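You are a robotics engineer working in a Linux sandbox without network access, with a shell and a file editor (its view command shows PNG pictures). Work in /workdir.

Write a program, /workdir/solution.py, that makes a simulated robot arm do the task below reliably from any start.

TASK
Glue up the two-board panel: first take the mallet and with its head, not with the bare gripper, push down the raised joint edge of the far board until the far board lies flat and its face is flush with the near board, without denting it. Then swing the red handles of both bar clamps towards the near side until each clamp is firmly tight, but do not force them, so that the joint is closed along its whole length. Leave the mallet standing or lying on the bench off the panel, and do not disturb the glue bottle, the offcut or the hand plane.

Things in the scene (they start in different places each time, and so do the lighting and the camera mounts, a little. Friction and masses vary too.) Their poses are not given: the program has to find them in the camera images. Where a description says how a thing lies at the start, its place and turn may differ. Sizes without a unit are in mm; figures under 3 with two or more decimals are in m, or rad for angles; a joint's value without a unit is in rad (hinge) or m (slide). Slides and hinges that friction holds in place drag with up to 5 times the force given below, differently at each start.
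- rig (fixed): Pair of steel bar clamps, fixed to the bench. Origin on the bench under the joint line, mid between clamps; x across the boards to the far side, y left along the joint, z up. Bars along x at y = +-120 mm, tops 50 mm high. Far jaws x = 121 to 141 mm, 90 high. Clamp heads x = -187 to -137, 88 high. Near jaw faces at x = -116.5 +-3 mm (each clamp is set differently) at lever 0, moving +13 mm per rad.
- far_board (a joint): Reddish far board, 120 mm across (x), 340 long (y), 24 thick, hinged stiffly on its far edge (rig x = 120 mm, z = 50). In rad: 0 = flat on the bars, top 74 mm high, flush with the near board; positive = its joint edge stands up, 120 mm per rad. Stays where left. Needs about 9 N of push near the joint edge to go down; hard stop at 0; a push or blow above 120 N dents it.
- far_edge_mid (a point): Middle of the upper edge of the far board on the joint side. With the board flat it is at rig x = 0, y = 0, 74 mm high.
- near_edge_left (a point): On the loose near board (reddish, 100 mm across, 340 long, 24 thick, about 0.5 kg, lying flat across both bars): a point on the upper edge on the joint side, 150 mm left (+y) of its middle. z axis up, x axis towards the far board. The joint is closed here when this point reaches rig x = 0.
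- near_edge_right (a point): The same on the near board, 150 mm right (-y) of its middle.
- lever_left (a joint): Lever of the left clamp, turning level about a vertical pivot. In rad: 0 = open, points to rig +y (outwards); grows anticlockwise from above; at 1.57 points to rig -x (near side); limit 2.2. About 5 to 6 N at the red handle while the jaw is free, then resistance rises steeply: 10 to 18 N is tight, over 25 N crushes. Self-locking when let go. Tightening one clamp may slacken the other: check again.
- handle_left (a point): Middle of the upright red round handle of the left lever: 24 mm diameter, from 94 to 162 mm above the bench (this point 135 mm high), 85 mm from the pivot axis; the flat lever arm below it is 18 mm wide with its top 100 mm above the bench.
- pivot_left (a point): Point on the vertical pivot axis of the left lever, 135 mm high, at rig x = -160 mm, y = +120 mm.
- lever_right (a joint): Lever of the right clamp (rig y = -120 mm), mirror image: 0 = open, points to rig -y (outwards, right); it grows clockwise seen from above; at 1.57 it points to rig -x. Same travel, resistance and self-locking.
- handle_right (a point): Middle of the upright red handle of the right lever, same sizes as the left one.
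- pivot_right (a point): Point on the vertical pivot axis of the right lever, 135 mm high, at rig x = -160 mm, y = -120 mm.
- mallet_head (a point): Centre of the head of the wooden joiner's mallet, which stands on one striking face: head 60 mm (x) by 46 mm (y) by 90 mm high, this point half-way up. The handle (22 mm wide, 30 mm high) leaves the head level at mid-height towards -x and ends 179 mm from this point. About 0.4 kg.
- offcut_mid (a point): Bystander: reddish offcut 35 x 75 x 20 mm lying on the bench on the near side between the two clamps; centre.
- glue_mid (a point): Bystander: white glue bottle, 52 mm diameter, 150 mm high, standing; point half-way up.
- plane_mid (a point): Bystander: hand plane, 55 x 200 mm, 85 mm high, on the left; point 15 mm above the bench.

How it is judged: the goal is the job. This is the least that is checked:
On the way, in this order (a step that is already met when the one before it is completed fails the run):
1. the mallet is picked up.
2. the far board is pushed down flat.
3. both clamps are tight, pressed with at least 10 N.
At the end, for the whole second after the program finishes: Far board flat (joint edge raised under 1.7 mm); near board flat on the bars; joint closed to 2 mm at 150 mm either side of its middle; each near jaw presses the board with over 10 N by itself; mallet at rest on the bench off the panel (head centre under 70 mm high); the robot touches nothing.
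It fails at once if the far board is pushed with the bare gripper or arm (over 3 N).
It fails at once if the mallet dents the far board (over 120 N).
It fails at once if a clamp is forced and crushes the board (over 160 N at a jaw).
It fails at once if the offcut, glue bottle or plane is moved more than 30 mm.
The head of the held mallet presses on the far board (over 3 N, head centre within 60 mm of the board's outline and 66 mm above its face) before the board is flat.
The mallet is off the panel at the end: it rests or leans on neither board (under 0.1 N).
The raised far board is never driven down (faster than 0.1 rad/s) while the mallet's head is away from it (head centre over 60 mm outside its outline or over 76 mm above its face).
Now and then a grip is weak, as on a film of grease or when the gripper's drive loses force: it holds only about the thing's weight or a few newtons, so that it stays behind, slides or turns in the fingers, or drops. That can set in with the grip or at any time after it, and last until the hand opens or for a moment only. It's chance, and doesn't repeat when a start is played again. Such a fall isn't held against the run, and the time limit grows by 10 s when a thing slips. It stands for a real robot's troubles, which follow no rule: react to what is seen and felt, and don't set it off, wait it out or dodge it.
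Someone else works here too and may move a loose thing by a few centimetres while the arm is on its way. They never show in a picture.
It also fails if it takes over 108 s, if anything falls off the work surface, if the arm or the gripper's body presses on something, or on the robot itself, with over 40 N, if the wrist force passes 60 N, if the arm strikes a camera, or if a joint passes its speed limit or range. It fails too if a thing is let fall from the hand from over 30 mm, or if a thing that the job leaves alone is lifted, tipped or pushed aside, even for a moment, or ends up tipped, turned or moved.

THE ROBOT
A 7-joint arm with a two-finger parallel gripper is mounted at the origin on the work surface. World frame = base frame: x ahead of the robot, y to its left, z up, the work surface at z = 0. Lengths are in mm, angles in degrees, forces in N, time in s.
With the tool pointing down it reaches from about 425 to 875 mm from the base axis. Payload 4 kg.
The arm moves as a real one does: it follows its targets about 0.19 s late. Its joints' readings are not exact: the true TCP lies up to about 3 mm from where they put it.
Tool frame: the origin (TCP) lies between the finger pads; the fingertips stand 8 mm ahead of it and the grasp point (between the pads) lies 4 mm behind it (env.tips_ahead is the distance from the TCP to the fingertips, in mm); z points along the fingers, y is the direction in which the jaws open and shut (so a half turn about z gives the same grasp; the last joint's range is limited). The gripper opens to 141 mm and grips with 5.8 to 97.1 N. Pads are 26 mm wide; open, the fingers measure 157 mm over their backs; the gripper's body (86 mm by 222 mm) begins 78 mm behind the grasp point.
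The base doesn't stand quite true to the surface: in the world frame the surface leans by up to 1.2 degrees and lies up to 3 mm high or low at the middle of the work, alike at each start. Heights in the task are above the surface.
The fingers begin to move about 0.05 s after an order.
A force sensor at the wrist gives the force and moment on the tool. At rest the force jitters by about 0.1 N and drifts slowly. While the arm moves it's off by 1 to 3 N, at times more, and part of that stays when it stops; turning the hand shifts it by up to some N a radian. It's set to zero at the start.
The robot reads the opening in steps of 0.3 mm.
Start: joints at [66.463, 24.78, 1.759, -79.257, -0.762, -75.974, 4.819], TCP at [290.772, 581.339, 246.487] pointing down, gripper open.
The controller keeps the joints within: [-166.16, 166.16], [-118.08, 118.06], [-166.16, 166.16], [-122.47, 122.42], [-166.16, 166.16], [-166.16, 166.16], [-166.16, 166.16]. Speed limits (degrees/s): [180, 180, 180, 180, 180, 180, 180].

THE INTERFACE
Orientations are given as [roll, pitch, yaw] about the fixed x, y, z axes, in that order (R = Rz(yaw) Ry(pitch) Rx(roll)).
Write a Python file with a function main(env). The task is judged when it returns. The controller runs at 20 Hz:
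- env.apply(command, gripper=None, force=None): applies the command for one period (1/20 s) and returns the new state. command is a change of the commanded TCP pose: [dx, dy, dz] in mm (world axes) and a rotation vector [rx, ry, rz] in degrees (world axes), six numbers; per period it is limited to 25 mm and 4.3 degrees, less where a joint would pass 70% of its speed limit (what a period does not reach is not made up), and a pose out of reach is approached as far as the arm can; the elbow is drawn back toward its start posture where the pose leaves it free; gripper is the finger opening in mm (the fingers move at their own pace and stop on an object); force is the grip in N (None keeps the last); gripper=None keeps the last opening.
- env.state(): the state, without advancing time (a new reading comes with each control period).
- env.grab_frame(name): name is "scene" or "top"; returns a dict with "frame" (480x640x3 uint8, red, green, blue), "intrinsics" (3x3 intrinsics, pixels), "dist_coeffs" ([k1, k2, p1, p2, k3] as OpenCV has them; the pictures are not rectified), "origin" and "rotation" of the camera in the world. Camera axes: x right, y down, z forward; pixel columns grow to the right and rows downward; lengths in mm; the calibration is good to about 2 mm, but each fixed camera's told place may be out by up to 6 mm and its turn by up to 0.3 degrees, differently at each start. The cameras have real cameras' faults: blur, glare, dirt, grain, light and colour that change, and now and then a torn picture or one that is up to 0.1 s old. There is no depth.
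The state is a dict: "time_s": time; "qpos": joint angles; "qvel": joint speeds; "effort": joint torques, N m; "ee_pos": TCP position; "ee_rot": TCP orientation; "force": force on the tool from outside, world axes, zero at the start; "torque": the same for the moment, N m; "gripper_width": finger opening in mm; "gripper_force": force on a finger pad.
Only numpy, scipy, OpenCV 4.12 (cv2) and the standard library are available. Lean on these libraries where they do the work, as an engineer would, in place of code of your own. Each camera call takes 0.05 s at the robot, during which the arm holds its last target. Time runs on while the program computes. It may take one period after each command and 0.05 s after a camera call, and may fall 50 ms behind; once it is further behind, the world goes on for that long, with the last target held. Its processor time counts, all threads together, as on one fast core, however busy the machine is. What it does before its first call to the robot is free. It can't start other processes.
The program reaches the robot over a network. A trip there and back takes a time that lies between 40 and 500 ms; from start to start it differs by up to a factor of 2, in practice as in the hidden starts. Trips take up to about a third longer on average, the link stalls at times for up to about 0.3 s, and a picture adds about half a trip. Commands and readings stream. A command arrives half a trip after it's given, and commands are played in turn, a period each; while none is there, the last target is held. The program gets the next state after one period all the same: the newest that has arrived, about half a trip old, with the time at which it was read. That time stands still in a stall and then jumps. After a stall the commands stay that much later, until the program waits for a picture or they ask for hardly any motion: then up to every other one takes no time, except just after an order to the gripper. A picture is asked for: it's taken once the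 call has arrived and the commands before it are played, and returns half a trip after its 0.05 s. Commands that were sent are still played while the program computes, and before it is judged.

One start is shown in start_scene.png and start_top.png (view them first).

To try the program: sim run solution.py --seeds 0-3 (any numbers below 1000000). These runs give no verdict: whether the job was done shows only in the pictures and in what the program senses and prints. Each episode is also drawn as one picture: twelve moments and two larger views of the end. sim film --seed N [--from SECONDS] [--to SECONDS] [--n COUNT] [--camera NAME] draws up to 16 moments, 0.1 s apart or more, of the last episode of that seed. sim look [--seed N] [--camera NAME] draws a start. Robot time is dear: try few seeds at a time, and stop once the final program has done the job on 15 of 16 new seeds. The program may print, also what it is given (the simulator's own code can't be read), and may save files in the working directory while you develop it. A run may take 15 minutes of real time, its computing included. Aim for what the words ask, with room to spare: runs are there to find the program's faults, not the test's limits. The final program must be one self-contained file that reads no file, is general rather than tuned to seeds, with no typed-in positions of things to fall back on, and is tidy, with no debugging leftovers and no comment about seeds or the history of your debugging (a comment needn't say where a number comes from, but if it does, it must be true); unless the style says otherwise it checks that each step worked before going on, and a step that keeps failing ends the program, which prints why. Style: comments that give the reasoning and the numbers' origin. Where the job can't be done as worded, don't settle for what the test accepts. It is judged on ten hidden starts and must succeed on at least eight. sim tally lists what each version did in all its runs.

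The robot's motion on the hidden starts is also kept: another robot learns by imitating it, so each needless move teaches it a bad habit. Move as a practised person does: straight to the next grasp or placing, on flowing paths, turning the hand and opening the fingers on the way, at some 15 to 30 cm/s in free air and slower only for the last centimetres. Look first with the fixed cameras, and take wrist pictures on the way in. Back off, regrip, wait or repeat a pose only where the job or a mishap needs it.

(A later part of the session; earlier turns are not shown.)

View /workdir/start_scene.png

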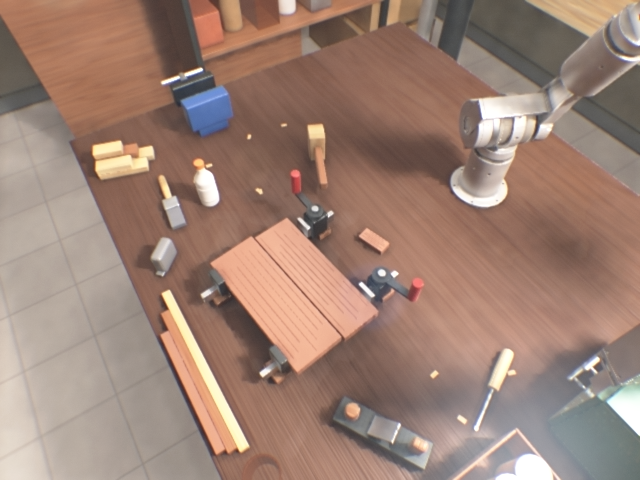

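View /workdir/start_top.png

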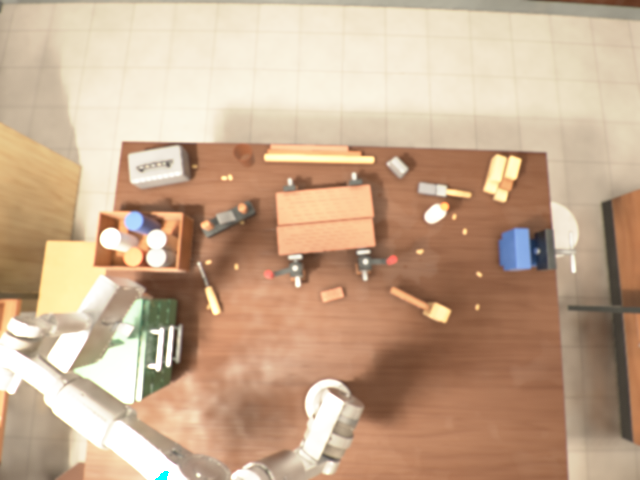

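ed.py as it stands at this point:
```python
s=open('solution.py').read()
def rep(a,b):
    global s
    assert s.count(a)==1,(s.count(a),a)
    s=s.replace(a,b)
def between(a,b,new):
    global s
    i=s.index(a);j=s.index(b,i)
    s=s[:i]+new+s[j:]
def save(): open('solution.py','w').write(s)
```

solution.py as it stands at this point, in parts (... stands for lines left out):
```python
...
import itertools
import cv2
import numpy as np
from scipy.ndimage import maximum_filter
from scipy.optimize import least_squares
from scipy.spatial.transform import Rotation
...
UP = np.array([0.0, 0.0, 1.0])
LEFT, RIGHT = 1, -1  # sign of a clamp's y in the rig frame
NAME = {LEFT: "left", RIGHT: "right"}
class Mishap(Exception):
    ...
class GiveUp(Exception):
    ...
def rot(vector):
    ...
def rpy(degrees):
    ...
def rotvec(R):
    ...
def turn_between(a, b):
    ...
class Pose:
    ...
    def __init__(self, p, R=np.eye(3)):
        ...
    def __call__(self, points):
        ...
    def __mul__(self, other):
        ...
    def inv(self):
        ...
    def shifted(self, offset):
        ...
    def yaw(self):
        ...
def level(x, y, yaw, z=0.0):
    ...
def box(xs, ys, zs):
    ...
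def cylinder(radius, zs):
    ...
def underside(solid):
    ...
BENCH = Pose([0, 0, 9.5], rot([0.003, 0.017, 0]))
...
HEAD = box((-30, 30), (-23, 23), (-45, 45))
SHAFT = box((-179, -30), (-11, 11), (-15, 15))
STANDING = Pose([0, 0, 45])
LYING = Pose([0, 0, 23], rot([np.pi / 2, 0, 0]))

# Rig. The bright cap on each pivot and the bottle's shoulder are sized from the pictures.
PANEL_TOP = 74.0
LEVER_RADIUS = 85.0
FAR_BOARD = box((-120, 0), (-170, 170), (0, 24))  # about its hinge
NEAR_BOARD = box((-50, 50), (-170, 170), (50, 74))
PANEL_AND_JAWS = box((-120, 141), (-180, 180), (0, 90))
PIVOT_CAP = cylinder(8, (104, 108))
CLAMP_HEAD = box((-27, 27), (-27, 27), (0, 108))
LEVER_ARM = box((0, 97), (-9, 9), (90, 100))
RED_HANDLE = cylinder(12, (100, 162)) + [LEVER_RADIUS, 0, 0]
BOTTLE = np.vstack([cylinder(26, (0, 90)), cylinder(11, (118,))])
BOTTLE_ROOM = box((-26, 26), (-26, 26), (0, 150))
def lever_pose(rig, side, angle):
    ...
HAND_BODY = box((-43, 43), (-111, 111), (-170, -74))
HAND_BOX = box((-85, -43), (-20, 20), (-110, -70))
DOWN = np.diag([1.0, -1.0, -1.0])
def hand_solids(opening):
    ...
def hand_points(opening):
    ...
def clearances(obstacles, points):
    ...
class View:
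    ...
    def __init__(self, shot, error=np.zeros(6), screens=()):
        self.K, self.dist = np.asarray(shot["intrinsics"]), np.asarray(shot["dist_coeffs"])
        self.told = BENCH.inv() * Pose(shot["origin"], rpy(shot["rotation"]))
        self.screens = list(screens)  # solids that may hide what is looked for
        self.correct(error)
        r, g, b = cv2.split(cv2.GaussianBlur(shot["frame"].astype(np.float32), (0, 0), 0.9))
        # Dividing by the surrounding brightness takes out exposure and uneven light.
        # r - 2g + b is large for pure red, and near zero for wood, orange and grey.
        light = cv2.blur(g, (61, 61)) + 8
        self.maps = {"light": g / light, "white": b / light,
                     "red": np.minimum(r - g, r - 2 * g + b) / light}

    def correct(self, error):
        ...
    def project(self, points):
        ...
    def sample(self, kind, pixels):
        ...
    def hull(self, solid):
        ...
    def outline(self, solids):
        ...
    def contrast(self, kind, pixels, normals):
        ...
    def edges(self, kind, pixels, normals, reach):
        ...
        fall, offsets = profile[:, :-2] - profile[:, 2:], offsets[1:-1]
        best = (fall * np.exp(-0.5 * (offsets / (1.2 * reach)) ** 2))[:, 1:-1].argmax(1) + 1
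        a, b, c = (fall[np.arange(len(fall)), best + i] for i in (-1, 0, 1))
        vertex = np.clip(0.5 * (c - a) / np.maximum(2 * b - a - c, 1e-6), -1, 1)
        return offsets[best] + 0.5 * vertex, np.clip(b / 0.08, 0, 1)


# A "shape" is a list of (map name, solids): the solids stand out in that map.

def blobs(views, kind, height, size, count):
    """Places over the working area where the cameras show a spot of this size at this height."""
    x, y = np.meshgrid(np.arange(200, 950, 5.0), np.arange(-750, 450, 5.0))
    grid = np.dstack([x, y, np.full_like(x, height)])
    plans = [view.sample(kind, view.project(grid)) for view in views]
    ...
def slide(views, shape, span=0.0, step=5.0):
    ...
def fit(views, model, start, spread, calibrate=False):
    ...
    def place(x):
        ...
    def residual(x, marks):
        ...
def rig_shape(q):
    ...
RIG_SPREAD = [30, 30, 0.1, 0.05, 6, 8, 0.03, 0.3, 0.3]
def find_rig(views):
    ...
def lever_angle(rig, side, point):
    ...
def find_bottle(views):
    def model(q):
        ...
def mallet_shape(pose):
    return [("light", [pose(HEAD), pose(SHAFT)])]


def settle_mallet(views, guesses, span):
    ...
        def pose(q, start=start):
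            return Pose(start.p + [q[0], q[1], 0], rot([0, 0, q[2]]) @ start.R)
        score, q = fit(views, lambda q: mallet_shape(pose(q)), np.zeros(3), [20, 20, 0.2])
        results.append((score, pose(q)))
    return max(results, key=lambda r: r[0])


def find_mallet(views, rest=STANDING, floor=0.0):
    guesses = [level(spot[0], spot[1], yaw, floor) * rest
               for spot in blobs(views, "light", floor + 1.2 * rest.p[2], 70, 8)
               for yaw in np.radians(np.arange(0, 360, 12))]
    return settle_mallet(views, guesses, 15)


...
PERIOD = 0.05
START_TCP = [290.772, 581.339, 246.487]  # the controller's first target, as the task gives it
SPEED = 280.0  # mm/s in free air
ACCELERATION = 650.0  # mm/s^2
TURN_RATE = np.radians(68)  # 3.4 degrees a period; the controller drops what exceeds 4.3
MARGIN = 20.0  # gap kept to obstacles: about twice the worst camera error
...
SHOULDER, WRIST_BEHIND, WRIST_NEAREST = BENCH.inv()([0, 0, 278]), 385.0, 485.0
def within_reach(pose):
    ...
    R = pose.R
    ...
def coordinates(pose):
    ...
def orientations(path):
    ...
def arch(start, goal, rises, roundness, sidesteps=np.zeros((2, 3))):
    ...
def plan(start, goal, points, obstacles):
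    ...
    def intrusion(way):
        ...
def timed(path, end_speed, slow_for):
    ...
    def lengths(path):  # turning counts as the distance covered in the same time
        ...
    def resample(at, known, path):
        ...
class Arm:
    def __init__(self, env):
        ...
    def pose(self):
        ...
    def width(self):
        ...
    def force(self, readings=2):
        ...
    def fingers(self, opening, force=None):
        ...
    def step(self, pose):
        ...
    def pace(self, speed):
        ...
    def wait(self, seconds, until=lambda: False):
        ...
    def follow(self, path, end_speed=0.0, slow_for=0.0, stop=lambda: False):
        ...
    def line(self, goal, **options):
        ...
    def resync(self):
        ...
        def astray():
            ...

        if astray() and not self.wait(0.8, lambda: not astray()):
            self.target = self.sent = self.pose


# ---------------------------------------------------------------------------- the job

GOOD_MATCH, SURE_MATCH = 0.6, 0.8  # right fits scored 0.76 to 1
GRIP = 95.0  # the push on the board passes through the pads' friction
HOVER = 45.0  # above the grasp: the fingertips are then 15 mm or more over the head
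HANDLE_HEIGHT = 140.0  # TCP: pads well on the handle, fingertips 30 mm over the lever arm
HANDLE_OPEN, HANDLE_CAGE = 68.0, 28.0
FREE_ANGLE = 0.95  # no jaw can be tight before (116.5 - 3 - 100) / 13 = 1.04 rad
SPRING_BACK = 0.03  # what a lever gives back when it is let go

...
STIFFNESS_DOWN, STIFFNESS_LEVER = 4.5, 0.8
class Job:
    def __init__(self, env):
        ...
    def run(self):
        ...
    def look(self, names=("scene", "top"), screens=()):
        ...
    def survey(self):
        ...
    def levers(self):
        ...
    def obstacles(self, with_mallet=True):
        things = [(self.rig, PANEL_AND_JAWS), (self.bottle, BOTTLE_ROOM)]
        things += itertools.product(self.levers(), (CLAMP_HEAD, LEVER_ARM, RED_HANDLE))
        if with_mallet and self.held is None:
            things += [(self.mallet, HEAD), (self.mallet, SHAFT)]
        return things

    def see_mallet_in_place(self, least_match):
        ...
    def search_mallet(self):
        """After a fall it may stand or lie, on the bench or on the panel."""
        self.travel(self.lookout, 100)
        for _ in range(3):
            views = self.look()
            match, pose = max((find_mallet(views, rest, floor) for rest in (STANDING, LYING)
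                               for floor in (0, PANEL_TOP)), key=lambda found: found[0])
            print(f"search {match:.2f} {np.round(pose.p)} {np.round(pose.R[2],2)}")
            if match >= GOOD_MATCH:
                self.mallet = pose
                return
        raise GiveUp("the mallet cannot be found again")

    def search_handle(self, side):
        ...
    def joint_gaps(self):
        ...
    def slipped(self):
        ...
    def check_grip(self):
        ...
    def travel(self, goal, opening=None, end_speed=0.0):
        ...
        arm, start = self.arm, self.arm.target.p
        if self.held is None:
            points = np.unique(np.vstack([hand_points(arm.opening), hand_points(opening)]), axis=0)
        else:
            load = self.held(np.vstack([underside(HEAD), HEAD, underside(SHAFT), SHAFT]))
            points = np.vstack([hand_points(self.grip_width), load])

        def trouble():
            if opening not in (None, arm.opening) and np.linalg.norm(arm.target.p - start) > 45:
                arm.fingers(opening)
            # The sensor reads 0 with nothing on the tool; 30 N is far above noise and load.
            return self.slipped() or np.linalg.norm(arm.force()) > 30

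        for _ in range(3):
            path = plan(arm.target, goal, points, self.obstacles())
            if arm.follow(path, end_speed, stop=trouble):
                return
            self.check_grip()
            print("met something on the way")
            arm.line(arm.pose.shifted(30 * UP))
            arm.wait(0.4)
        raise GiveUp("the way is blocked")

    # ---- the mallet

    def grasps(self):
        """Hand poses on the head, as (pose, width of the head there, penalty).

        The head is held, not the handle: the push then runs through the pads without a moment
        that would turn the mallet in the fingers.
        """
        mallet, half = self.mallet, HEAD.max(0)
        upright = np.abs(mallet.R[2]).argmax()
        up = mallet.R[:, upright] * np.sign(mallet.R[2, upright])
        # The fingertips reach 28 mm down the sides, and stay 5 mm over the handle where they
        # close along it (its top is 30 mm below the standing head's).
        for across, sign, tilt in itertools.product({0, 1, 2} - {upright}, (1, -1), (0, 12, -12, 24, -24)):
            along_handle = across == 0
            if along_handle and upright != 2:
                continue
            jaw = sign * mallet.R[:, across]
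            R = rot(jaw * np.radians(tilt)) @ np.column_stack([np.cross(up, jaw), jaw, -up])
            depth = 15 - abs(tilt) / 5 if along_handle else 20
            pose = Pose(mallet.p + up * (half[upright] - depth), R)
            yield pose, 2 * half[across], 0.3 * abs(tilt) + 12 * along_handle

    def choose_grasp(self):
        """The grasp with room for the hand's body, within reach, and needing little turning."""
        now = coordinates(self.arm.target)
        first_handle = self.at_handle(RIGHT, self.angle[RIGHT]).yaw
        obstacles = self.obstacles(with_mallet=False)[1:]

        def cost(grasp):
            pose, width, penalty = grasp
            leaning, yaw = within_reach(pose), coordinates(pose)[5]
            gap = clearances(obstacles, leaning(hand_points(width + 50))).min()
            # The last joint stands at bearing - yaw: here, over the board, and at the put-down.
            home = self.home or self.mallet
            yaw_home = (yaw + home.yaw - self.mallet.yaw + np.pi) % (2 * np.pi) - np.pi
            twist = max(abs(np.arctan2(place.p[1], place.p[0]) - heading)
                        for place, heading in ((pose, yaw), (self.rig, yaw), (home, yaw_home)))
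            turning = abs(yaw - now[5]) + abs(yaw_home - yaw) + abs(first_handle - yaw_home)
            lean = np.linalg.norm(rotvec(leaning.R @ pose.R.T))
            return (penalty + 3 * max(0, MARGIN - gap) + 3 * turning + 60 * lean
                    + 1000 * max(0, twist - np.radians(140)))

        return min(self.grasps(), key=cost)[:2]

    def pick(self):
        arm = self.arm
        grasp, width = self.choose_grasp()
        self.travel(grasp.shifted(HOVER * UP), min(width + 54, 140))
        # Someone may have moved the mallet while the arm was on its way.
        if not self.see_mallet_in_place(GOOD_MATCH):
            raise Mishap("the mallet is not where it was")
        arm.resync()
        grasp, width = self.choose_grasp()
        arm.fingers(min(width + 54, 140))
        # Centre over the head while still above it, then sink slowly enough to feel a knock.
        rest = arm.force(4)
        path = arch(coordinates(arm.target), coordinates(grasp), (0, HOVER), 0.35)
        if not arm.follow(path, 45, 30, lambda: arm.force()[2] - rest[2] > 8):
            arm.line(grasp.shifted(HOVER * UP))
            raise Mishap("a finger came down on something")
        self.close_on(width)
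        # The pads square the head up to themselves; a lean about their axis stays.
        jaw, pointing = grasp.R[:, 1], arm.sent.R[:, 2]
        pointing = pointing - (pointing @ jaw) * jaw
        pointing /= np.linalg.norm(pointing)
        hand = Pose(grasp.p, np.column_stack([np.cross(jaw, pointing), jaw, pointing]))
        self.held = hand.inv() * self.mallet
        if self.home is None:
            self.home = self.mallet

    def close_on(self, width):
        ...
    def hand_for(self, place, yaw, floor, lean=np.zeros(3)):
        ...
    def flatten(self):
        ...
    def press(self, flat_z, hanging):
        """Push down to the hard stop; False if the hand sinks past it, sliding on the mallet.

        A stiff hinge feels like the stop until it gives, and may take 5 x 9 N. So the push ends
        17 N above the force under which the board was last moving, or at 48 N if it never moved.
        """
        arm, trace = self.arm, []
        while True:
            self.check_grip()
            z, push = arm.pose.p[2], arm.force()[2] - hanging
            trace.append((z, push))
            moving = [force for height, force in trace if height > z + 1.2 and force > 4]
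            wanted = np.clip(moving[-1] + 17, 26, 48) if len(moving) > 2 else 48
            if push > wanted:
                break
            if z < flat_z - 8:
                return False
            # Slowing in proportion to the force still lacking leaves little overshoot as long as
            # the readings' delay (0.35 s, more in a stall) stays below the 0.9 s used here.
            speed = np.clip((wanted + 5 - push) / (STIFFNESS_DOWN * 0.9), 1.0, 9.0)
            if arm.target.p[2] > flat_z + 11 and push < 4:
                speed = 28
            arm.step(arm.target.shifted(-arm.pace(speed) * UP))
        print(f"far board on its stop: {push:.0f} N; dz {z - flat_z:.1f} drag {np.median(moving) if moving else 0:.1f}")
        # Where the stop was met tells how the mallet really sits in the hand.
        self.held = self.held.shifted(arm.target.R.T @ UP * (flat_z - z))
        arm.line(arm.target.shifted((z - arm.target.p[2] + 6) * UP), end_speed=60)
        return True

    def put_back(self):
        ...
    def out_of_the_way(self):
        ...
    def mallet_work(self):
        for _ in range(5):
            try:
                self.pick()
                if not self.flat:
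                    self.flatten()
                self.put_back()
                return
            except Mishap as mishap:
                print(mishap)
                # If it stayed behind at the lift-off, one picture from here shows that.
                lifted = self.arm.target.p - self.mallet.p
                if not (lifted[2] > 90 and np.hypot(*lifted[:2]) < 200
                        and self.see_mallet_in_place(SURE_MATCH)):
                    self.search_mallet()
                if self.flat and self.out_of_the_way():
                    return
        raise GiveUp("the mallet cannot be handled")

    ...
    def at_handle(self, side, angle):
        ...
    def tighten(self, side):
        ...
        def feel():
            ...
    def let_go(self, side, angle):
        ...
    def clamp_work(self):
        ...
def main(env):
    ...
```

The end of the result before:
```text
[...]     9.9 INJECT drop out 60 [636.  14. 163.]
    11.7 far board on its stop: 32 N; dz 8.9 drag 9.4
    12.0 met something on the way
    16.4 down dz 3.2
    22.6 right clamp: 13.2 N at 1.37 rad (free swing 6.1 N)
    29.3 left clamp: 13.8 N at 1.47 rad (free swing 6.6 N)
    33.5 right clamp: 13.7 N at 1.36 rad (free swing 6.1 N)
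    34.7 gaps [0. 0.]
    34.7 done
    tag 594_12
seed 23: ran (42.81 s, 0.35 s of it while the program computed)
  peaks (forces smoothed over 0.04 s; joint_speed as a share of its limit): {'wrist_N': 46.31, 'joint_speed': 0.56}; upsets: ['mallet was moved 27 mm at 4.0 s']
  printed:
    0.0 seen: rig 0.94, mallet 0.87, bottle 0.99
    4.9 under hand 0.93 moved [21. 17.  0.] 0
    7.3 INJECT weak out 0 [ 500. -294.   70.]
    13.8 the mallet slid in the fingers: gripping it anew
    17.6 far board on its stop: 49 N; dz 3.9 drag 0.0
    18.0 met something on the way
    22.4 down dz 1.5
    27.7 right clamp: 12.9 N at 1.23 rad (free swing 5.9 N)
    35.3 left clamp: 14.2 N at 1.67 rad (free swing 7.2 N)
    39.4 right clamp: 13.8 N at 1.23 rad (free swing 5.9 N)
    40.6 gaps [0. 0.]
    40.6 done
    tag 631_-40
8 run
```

```bash
cd /workdir; cat > pv.py <<'E'
import pickle,sys
from solution import *
rows=[]
for tag,idx in (('612_40',(2,5,6,7)),('627_111',(0,2,3,4)),('663_100',(2,3,4,5)),('574_27',(2,3,4,5))):
    d=pickle.load(open('data/run_%s.pkl'%tag,'rb'));r=[]
    for i in idx:
        _,n,f=d['pics'][i];im=f['frame']
        im=im[90:390,170:470] if n=='scene' else im[150:330,240:420]
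        r.append(cv2.resize(im,(480,480),interpolation=cv2.INTER_CUBIC))
    rows.append(np.hstack(r))
cv2.imwrite('pics/z.png',np.vstack(rows)[...,::-1])
E
python3 pv.py
```

View /workdir/pics/z.png

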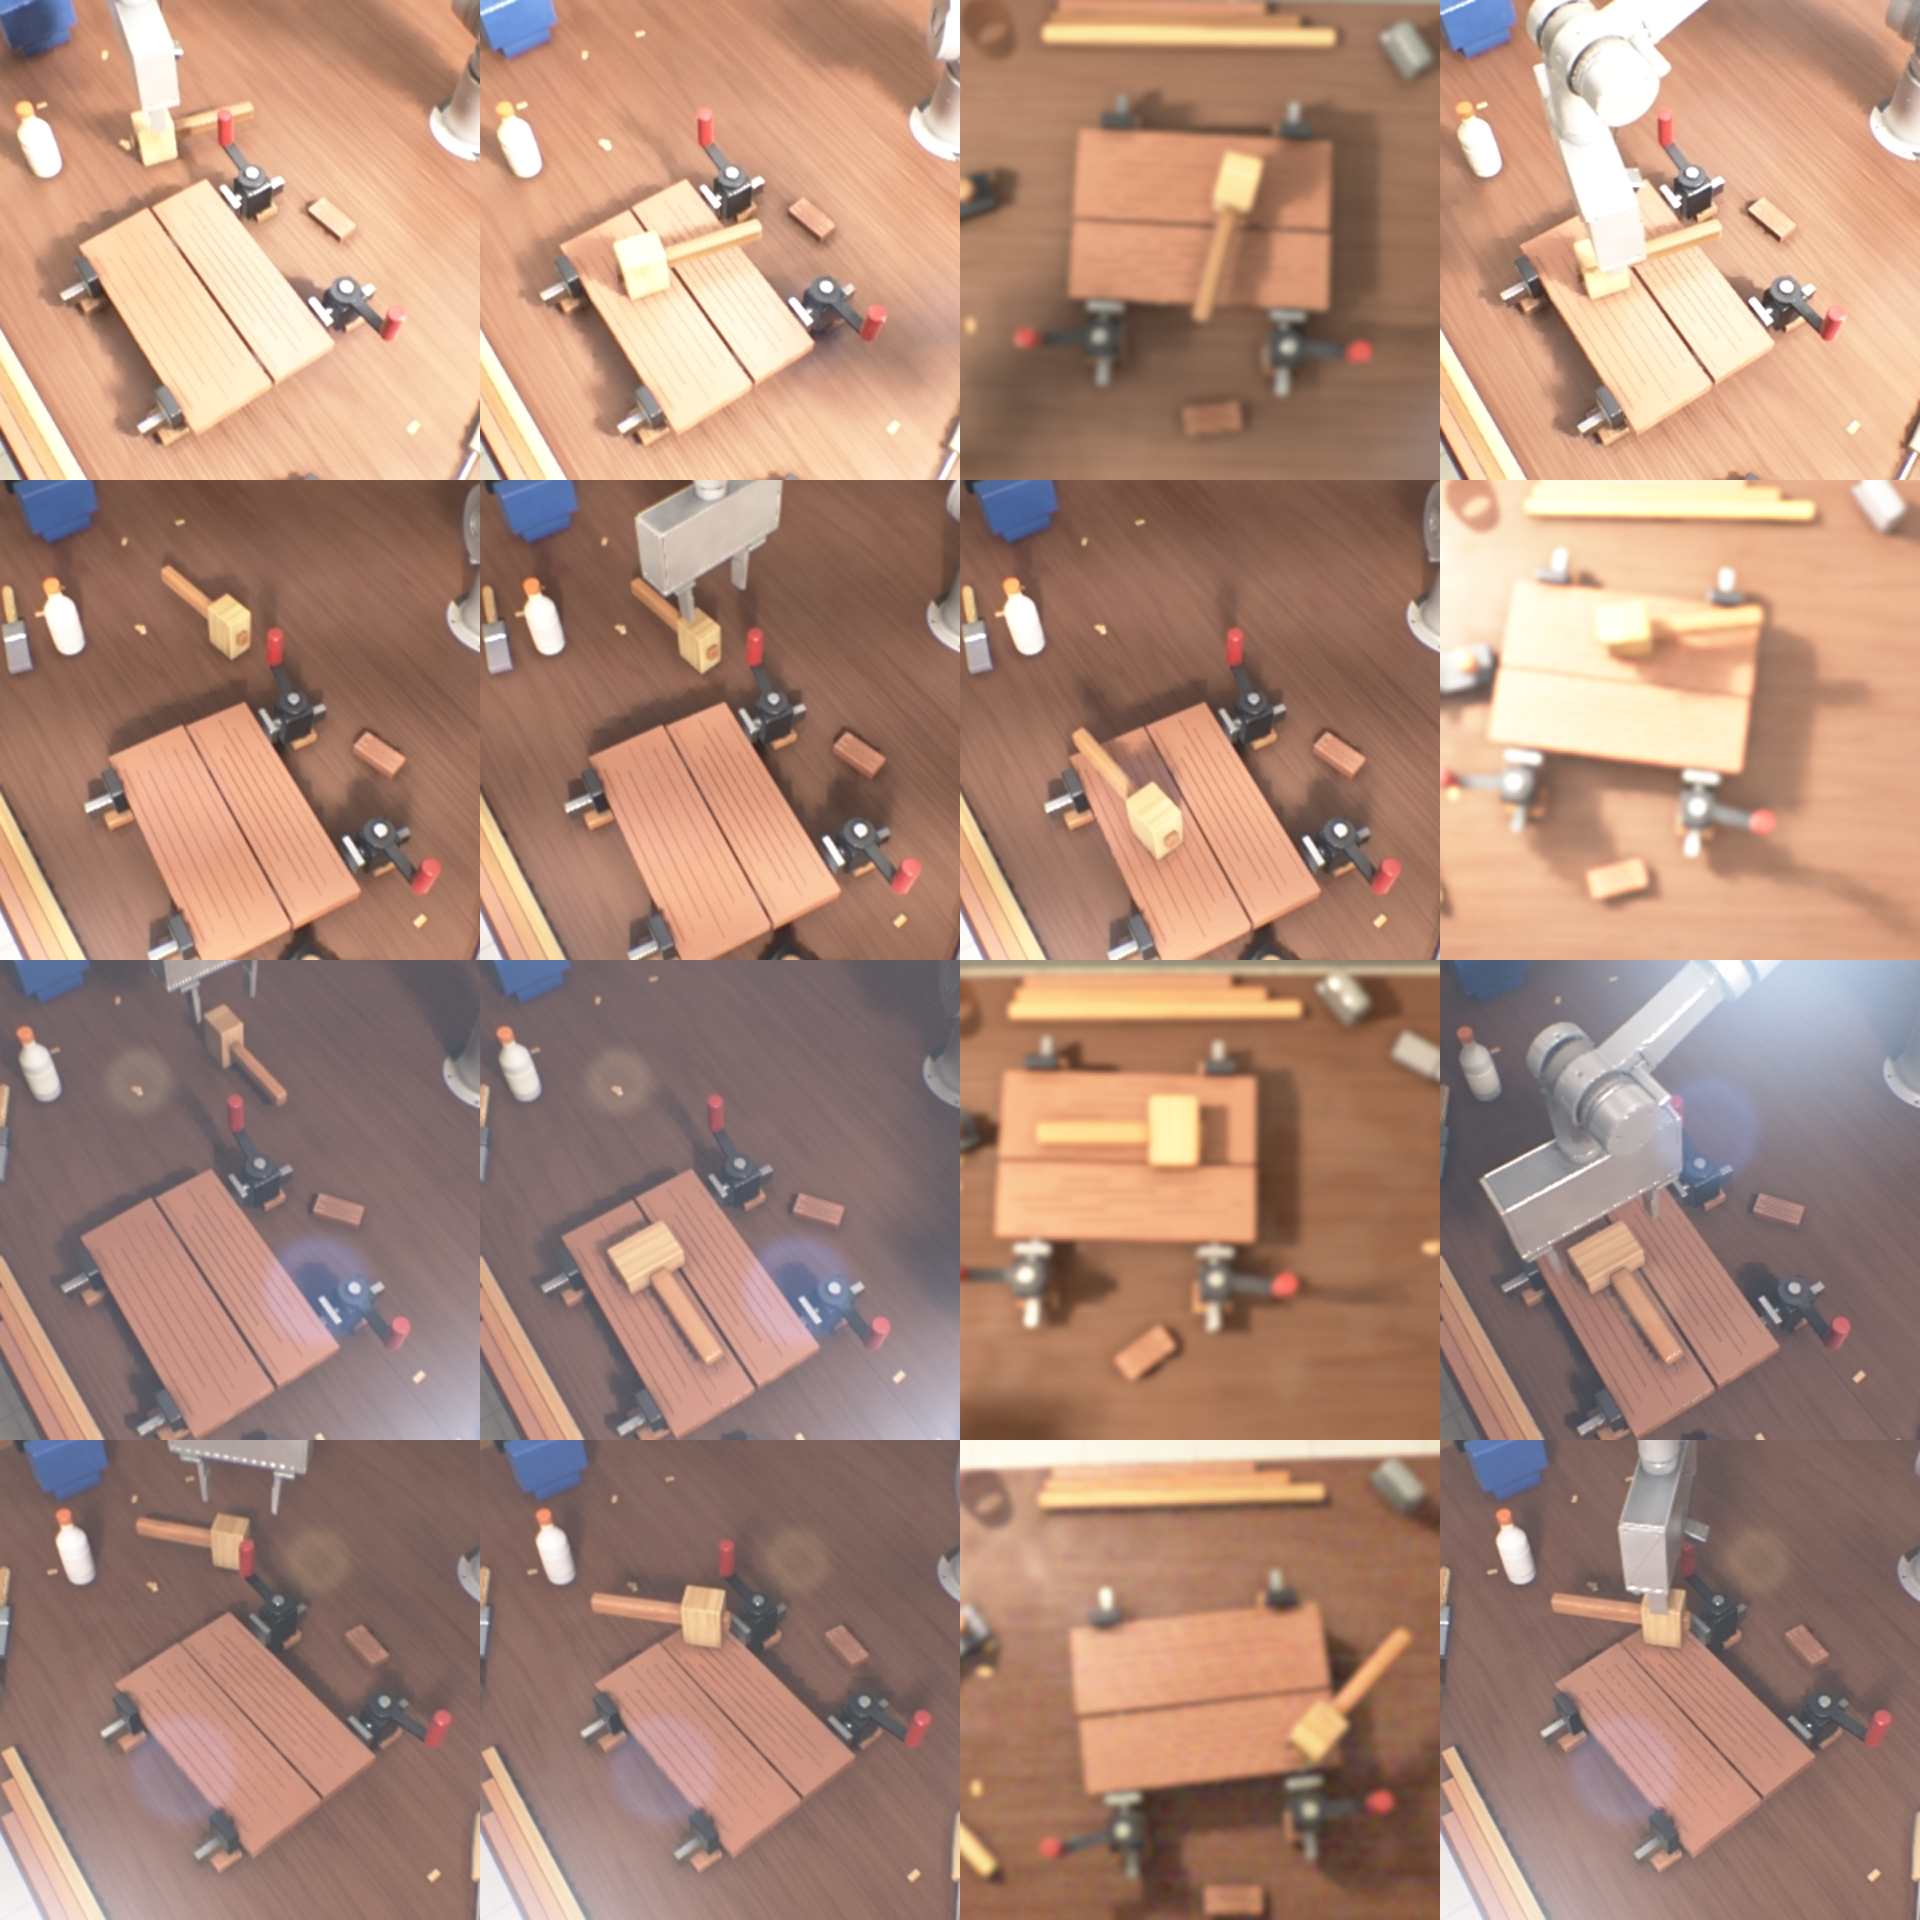

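```bash
cd /workdir; cat > fe.py <<'E'
import pickle,glob,sys
import solution as S
from solution import *
np.set_printoptions(precision=2,suppress=True,linewidth=220)
def mk(f,err,fn,screens=()):
    v=View(f,err,screens);r,g,b=cv2.split(cv2.GaussianBlur(f['frame'].astype(np.float32),(0,0),0.9));L=cv2.blur(g,(61,61))+8
    v.maps['light']=fn(r,g,b,L).astype(np.float32);return v
def nrm(y,k): 
    m=cv2.blur(y,(61,61));return y/(k*cv2.blur(np.abs(y-m),(81,81))+6)
FN={'light':lambda r,g,b,L:g/L,'yel':lambda r,g,b,L:3*(g-b)/L,'mix':lambda r,g,b,L:(g*.7+2*(g-b))/L,'mix2':lambda r,g,b,L:(g*1+2.5*(g-b)-.5*(r-g))/L,'mixn':lambda r,g,b,L:nrm(g*.7+2*(g-b),5)}
fn=FN[sys.argv[1]]
ini=[];
for f in sorted(glob.glob('data/cap_*.pkl')):
    d=pickle.load(open(f,'rb'));vs=[View(x) for x in d['f'][:2]];find_rig(vs);_,m0=find_mallet(vs)
    v2=[mk(x,v.error,fn) for x,v in zip(d['f'],vs)];s,m=find_mallet(v2)
    alt=max(find_mallet(v2,LYING)[0],find_mallet(v2,STANDING,74)[0])
    ini.append((s,s-alt,np.linalg.norm(m.p-m0.p),alt))
ini=np.array(ini);o=[sys.argv[1],'init min',np.sort(ini[:,0])[:3],'margin',np.sort(ini[:,1])[:3],'dev',ini[:,2].max().round(1)]
hov=[];pan=[]
for f in sorted(glob.glob('data/run_*.pkl')):
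    d=pickle.load(open(f,'rb'))
    if 'flat' not in d: continue
    P=d['pics'];n,_,sh=P[2];l=d['log'][min(n+2,len(d['log'])-1)];hand=BENCH.inv()*Pose(l['ee_pos'],rpy(l['ee_rot']))
    v=mk(sh,d['errors']['scene'],fn,[hand(s) for s in hand_solids(l['gripper_width'])]);home=Pose(*d['home'])
    s,m=settle_mallet([v],[home],55);hov.append((s,np.linalg.norm(m.p-home.p)))
    for i in range(3,len(P)):
        if P[i][1]=='top':
            vs=[mk(p[2],d['errors'][p[1]],fn) for p in P[i-1:i+1]]
            r=[find_mallet(vs,a,b) for a in (STANDING,LYING) for b in (0,74)];pan.append([x[0] for x in r]);break
print(*o,'\nhover',np.array(hov).T,'\n',np.array(pan))
E
for k in light yel mix mix2 mixn; do OMP_NUM_THREADS=1 python3 fe.py $k > fe_$k.txt & done; wait; cat fe_*.txt
```

```text
light init min [0.77 0.82 0.84] margin [0.24 0.27 0.27] dev 0.0 
hover [[0.8  0.91 0.92 0.55 0.93 0.93 0.84 0.63]
 [0.3  0.47 0.19 0.1  0.1  0.19 0.37 0.11]] 
 [[0.56 0.83 0.46 0.51]
 [0.48 0.69 0.4  0.37]
 [0.52 0.57 0.41 0.36]
 [0.5  0.78 0.46 0.37]
 [0.47 0.51 0.47 0.7 ]]
mix init min [0.82 0.86 0.86] margin [0.23 0.25 0.26] dev 1.6 
hover [[0.87 0.97 0.94 0.72 0.98 0.98 0.87 0.76]
 [0.58 0.23 0.72 0.79 0.34 0.49 1.08 0.84]] 
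 [[0.52 0.93 0.5  0.59]
 [0.46 0.74 0.44 0.39]
 [0.48 0.31 0.42 0.31]
 [0.53 0.9  0.48 0.5 ]
 [0.58 0.61 0.52 0.87]]
mix2 init min [0.82 0.89 0.9 ] margin [0.21 0.24 0.24] dev 1.2 
hover [[0.85 0.98 0.94 0.76 0.99 0.99 0.86 0.78]
 [0.49 0.04 0.55 0.72 0.15 0.23 0.75 0.76]] 
 [[0.58 0.95 0.54 0.61]
 [0.49 0.82 0.47 0.44]
 [0.51 0.69 0.45 0.4 ]
 [0.5  0.93 0.53 0.52]
 [0.62 0.65 0.56 0.91]]
mixn init min [0.49 0.85 0.86] margin [-0.05  0.23  0.25] dev 356.6 
hover [[0.86 0.95 0.93 0.84 0.97 0.94 0.83 0.82]
 [0.32 0.43 0.64 1.09 0.02 0.4  0.84 0.88]] 
 [[0.52 0.91 0.41 0.56]
 [0.49 0.57 0.51 0.57]
 [0.5  0.52 0.54 0.47]
 [0.55 0.87 0.61 0.43]
 [0.59 0.65 0.6  0.85]]
yel init min [0.63 0.64 0.74] margin [0.18 0.18 0.23] dev 3.0 
hover [[0.84 0.93 0.92 0.67 0.96 0.96 0.87 0.72]
 [2.39 1.57 2.29 1.31 1.5  2.37 2.35 0.93]] 
 [[0.5  0.92 0.46 0.6 ]
 [0.47 0.41 0.41 0.39]
 [0.43 0.34 0.34 0.28]
 [0.5  0.87 0.49 0.48]
 [0.57 0.55 0.52 0.86]]
```

```bash
cd /workdir; python3 - <<'E'
from ed import *
rep('''        # r - 2g + b is large for pure red, and near zero for wood, orange and grey.
''','''        # r - 2g + b is large for pure red, and near zero for wood, orange and grey.
        # "pale wood" is brightness plus yellowness, less redness, weighted on sample pictures:
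        # against the boards, or in the hand's shadow, the mallet is yellower but not brighter.
''')
rep('''"white": b / light,
''','''"white": b / light,
                     "pale wood": (g + 2.5 * (g - b) - 0.5 * (r - g)) / light,
''')
rep('''[("light", [pose(HEAD), pose(SHAFT)])]''','''[("pale wood", [pose(HEAD), pose(SHAFT)])]''')
between("def find_mallet","\n\n# ------",'''def find_mallet(views, rest=STANDING, rig=None):
    """The mallet resting in this way on the bench or, if the rig is given, on the panel."""
    floor = 0.0 if rig is None else PANEL_TOP
    spots = blobs(views, "pale wood", floor + 1.2 * rest.p[2], 70, 60)
    if rig is not None:
        spots = spots[np.argsort(clearances([(rig, PANEL_AND_JAWS)], spots[:, None] * [1, 1, 0])[0] > 10,
                                 kind="stable")]
    guesses = [level(spot[0], spot[1], yaw, floor) * rest
               for spot in spots[:8] for yaw in np.radians(np.arange(0, 360, 12))]
    return settle_mallet(views, guesses, 15)


def find_fallen_mallet(views, rig):
    """After a fall it may stand or lie, on the bench or on the panel, or lean on something."""
    found = [find_mallet(views, rest, support) for rest in (STANDING, LYING) for support in (None, rig)]
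    best = max(found, key=lambda f: f[0])
    if best[0] < SURE_MATCH:
        for (_, start), pitch in itertools.product(found, (-0.3, 0, 0.3)):
            def pose(q, start=start):
                return Pose(start.p + q[:3], rot(q[3:]) @ start.R)
            q = np.r_[0, 0, 0, pitch * np.cross(UP, start.R[:, 0])]
            for _ in range(2):
                match, q = fit(views, lambda q: mallet_shape(pose(q)), q, [15, 15, 15, 0.3, 0.3, 0.3])
            # Three more free parameters always fit a little better.
            best = max(best, (match - 0.05, pose(q)), key=lambda f: f[0])
    return best
''')
rep("GOOD_MATCH, SURE_MATCH = 0.6, 0.8  # right fits scored 0.76 to 1\n","")
rep('''# A "shape" is''','''# Outline matches: right fits scored from 0.7 to 1 on sample pictures, wrong ones up to about 0.6.
GOOD_MATCH, SURE_MATCH = 0.63, 0.8

# A "shape" is''')
between('''        """After a fall it may stand or lie, on the bench or on the panel."""\n        self.travel''','''            print(f"search''','''        self.travel(self.lookout, 100)
        for _ in range(3):
            match, pose = find_fallen_mallet(self.look(), self.rig)
''')
rep("    def pick(self):","    def pick(self, just_searched):")
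rep('''        if not self.see_mallet_in_place(GOOD_MATCH):
''','''        if not self.see_mallet_in_place(GOOD_MATCH) and not just_searched:
''')
rep('''        for _ in range(5):
            try:
                self.pick()
''','''        for attempt in range(5):
            try:
                self.pick(just_searched=attempt > 0)
''')
rep('''        obstacles = self.obstacles(with_mallet=False)[1:]
''','''        obstacles = self.obstacles(with_mallet=False)
''')
rep('''            gap = clearances(obstacles, leaning(hand_points(width + 50))).min()
''','''            gaps = clearances(obstacles, leaning(hand_points(width + 50)))
''')
rep("3 * max(0, MARGIN - gap) +","3 * np.maximum(MARGIN - gaps, 0).sum() +")
rep("(0, 12, -12, 24, -24)","range(-36, 37, 12)")
rep("PANEL_AND_JAWS = box((-120, 141), (-180, 180), (0, 90))","PANEL = box((-110, 120), (-180, 180), (0, 82))  # with the near board's play and the raised edge\nFAR_JAWS = box((121, 141), (-145, 145), (0, 90))")
rep("things = [(self.rig, PANEL_AND_JAWS), (self","things = [(self.rig, PANEL), (self.rig, FAR_JAWS), (self")
s=__import__('ed').s
import ed; ed.s=ed.s.replace("PANEL_AND_JAWS","PANEL")
between("        def trouble():","            if arm.follow(path, end_speed, stop",'''        def trouble():
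            nonlocal limit
            if opening not in (None, arm.opening) and np.linalg.norm(arm.target.p - start) > 45:
                arm.fingers(opening)
            # 30 N is far above noise and load. After a push the late readings still show that
            # push, so the limit only comes down to it as they fall.
            force = np.linalg.norm(arm.force())
            limit = min(limit, max(30, force + 12))
            return self.slipped() or force > limit

        for _ in range(3):
            limit = np.inf
            path = plan(arm.target, goal, points, self.obstacles())
''')
rep('''            wanted = np.clip(moving[-1] + 17, 26, 48) if len(moving) > 2 else 48
''','''            wanted = np.clip(moving[-1] + 17, 26, 46) if len(moving) > 2 else 46
''')
rep("or at 48 N","or at 46 N")
save()
E
. mk.sh; mk "[('drop','out',16),('drop','out',22),('drop','out',28),('drop','out',4),('drop','back',22),('drop','back',30),('drop','back',38)]"; sim run dev.py --seeds 24-31 | grep -v -E "drawn|clamp:|seen"
```

```text
seed 24: ran (50.1 s, 1.06 s of it while the program computed)
  peaks (forces smoothed over 0.04 s; joint_speed as a share of its limit): {'wrist_N': 27.23, 'joint_speed': 0.57}; upsets: ['mallet was moved 35 mm at 4.0 s']
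  printed:
    4.8 under hand 0.99 moved [-53. -45.   0.] -4
    8.1 INJECT drop out 22 [ 390. -358.  235.]
    8.8 the mallet slipped out of the fingers
    12.2 search 0.92 [ 410. -334.   45.] [0. 0. 1.]
    17.5 under hand 0.85 moved [-0. -1.  0.] -0
    25.3 far board on its stop: 26 N; dz -1.4 drag 7.8
    30.2 down dz 0.8
    48.2 gaps [0. 0.]
    48.2 done
    tag 586_24
seed 25: ran (42.86 s, 0.27 s of it while the program computed)
  peaks (forces smoothed over 0.04 s; joint_speed as a share of its limit): {'wrist_N': 25.04, 'joint_speed': 0.59}
  printed:
    4.5 under hand 0.98 moved [0. 1. 0.] -1
    6.8 INJECT drop out 4 [ 352. -253.   88.]
    7.7 the mallet slipped out of the fingers
    7.7 under hand 0.98 moved [1. 2. 0.] -1
    9.3 under hand 0.98 moved [1. 1. 0.] -0
    17.7 far board on its stop: 26 N; dz -0.2 drag 8.1
    22.2 down dz 0.4
    40.7 gaps [0. 0.]
    40.7 done
    tag 597_36
seed 26: ran (47.93 s, 1.12 s of it while the program computed)
  peaks (forces smoothed over 0.04 s; joint_speed as a share of its limit): {'wrist_N': 23.75, 'joint_speed': 0.55}
  printed:
    4.4 under hand 1.00 moved [-0. -1.  0.] -0
    7.2 INJECT drop out 16 [ 569. -129.  170.]
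    7.9 the mallet slipped out of the fingers
    10.7 search 0.85 [ 648. -133.   23.] [0. 1. 0.]
    15.6 under hand 0.95 moved [ -6. -27.   0.] -0
    23.0 far board on its stop: 27 N; dz 4.7 drag 9.6
    27.2 down dz 1.4
    45.9 gaps [0. 0.]
    45.9 done
    tag 638_104
seed 27: ran (46.98 s, 0.28 s of it while the program computed)
  peaks (forces smoothed over 0.04 s; joint_speed as a share of its limit): {'wrist_N': 26.66, 'joint_speed': 0.58}; upsets: ['mallet was moved 32 mm at 4.5 s']
  printed:
    5.3 under hand 0.97 moved [-27.  19.   0.] -0
    7.7 INJECT drop out 4 [ 463. -465.   83.]
    8.6 the mallet slipped out of the fingers
    8.6 under hand 0.86 moved [ 4. -3.  0.] -0
    10.0 under hand 0.91 moved [-0.  1.  0.] -0
    12.7 the mallet slipped out of the fingers
    12.7 under hand 0.86 moved [ 1. -1.  0.] -2
    13.7 under hand 0.87 moved [1. 0. 0.] 0
    21.9 far board on its stop: 26 N; dz -0.7 drag 8.8
    26.4 down dz 0.8
    44.9 gaps [0. 0.]
    44.9 done
    tag 644_17
seed 28: ran (35.67 s, 0.31 s of it while the program computed)
  peaks (forces smoothed over 0.04 s; joint_speed as a share of its limit): {'wrist_N': 23.57, 'joint_speed': 0.54}
  printed:
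    4.4 under hand 0.91 moved [-3. -3.  0.] 5
    13.6 far board on its stop: 26 N; dz -0.4 drag 8.6
    15.7 INJECT drop back 38 [ 534. -257.  166.]
    16.1 down dz 73.0
    33.7 gaps [0. 0.]
    33.7 done
    tag 615_41
seed 29: ran (34.98 s, 0.32 s of it while the program computed)
  peaks (forces smoothed over 0.04 s; joint_speed as a share of its limit): {'wrist_N': 24.24, 'joint_speed': 0.57}
  printed:
    4.7 under hand 0.97 moved [-3. -5.  0.] 1
    12.4 far board on its stop: 26 N; dz -1.5 drag 8.6
    14.2 INJECT drop back 30 [ 501. -281.  163.]
    14.7 down dz 59.9
    33.1 gaps [0. 0.]
    33.1 done
    tag 621_-20
seed 30: ran (69.94 s, 4.68 s of it while the program computed)
  peaks (forces smoothed over 0.04 s; joint_speed as a share of its limit): {'wrist_N': 57.63, 'joint_speed': 0.27}
  printed:
    4.7 under hand 1.00 moved [-10. -36.   0.] -1
    8.0 a finger came down on something
    12.0 search 0.90 [ 592. -284.   45.] [0. 0. 1.]
    17.4 under hand 1.00 moved [ -9. -37.   0.] -3
    22.2 the fingers did not close on the mallet's head
    26.4 search 0.80 [ 591. -257.   45.] [0. 0. 1.]
    32.1 under hand 0.89 moved [-16. -54.   0.] 2
    35.4 a finger came down on something
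    39.2 search 0.84 [ 597. -260.   45.] [0. 0. 1.]
    44.8 under hand 1.00 moved [-16. -52.   0.] 3
    49.6 the fingers did not close on the mallet's head
    53.8 search 0.82 [ 600. -257.   45.] [0. 0. 1.]
    59.2 under hand 0.99 moved [-20. -52.   0.] -9
    62.6 a finger came down on something
    66.6 search 0.82 [ 606. -258.   45.] [0. 0. 1.]
    66.6 stopped: the mallet cannot be handled
    tag 597_-48
seed 31: ran (42.81 s, 1.16 s of it while the program computed)
  peaks (forces smoothed over 0.04 s; joint_speed as a share of its limit): {'wrist_N': 26.97, 'joint_speed': 0.55}; upsets: ['mallet was moved 18 mm at 4.2 s']
  printed:
    4.8 under hand 1.00 moved [ 1. 18.  0.] 2
    12.8 far board on its stop: 27 N; dz -1.1 drag 9.0
    14.6 INJECT drop back 30 [ 518. -226.  178.]
    15.4 the mallet slipped out of the fingers
    19.6 search 0.91 [ 515. -224.   45.] [0. 0. 1.]
    40.8 gaps [0. 0.]
    40.8 done
    tag 629_83
8 run
```

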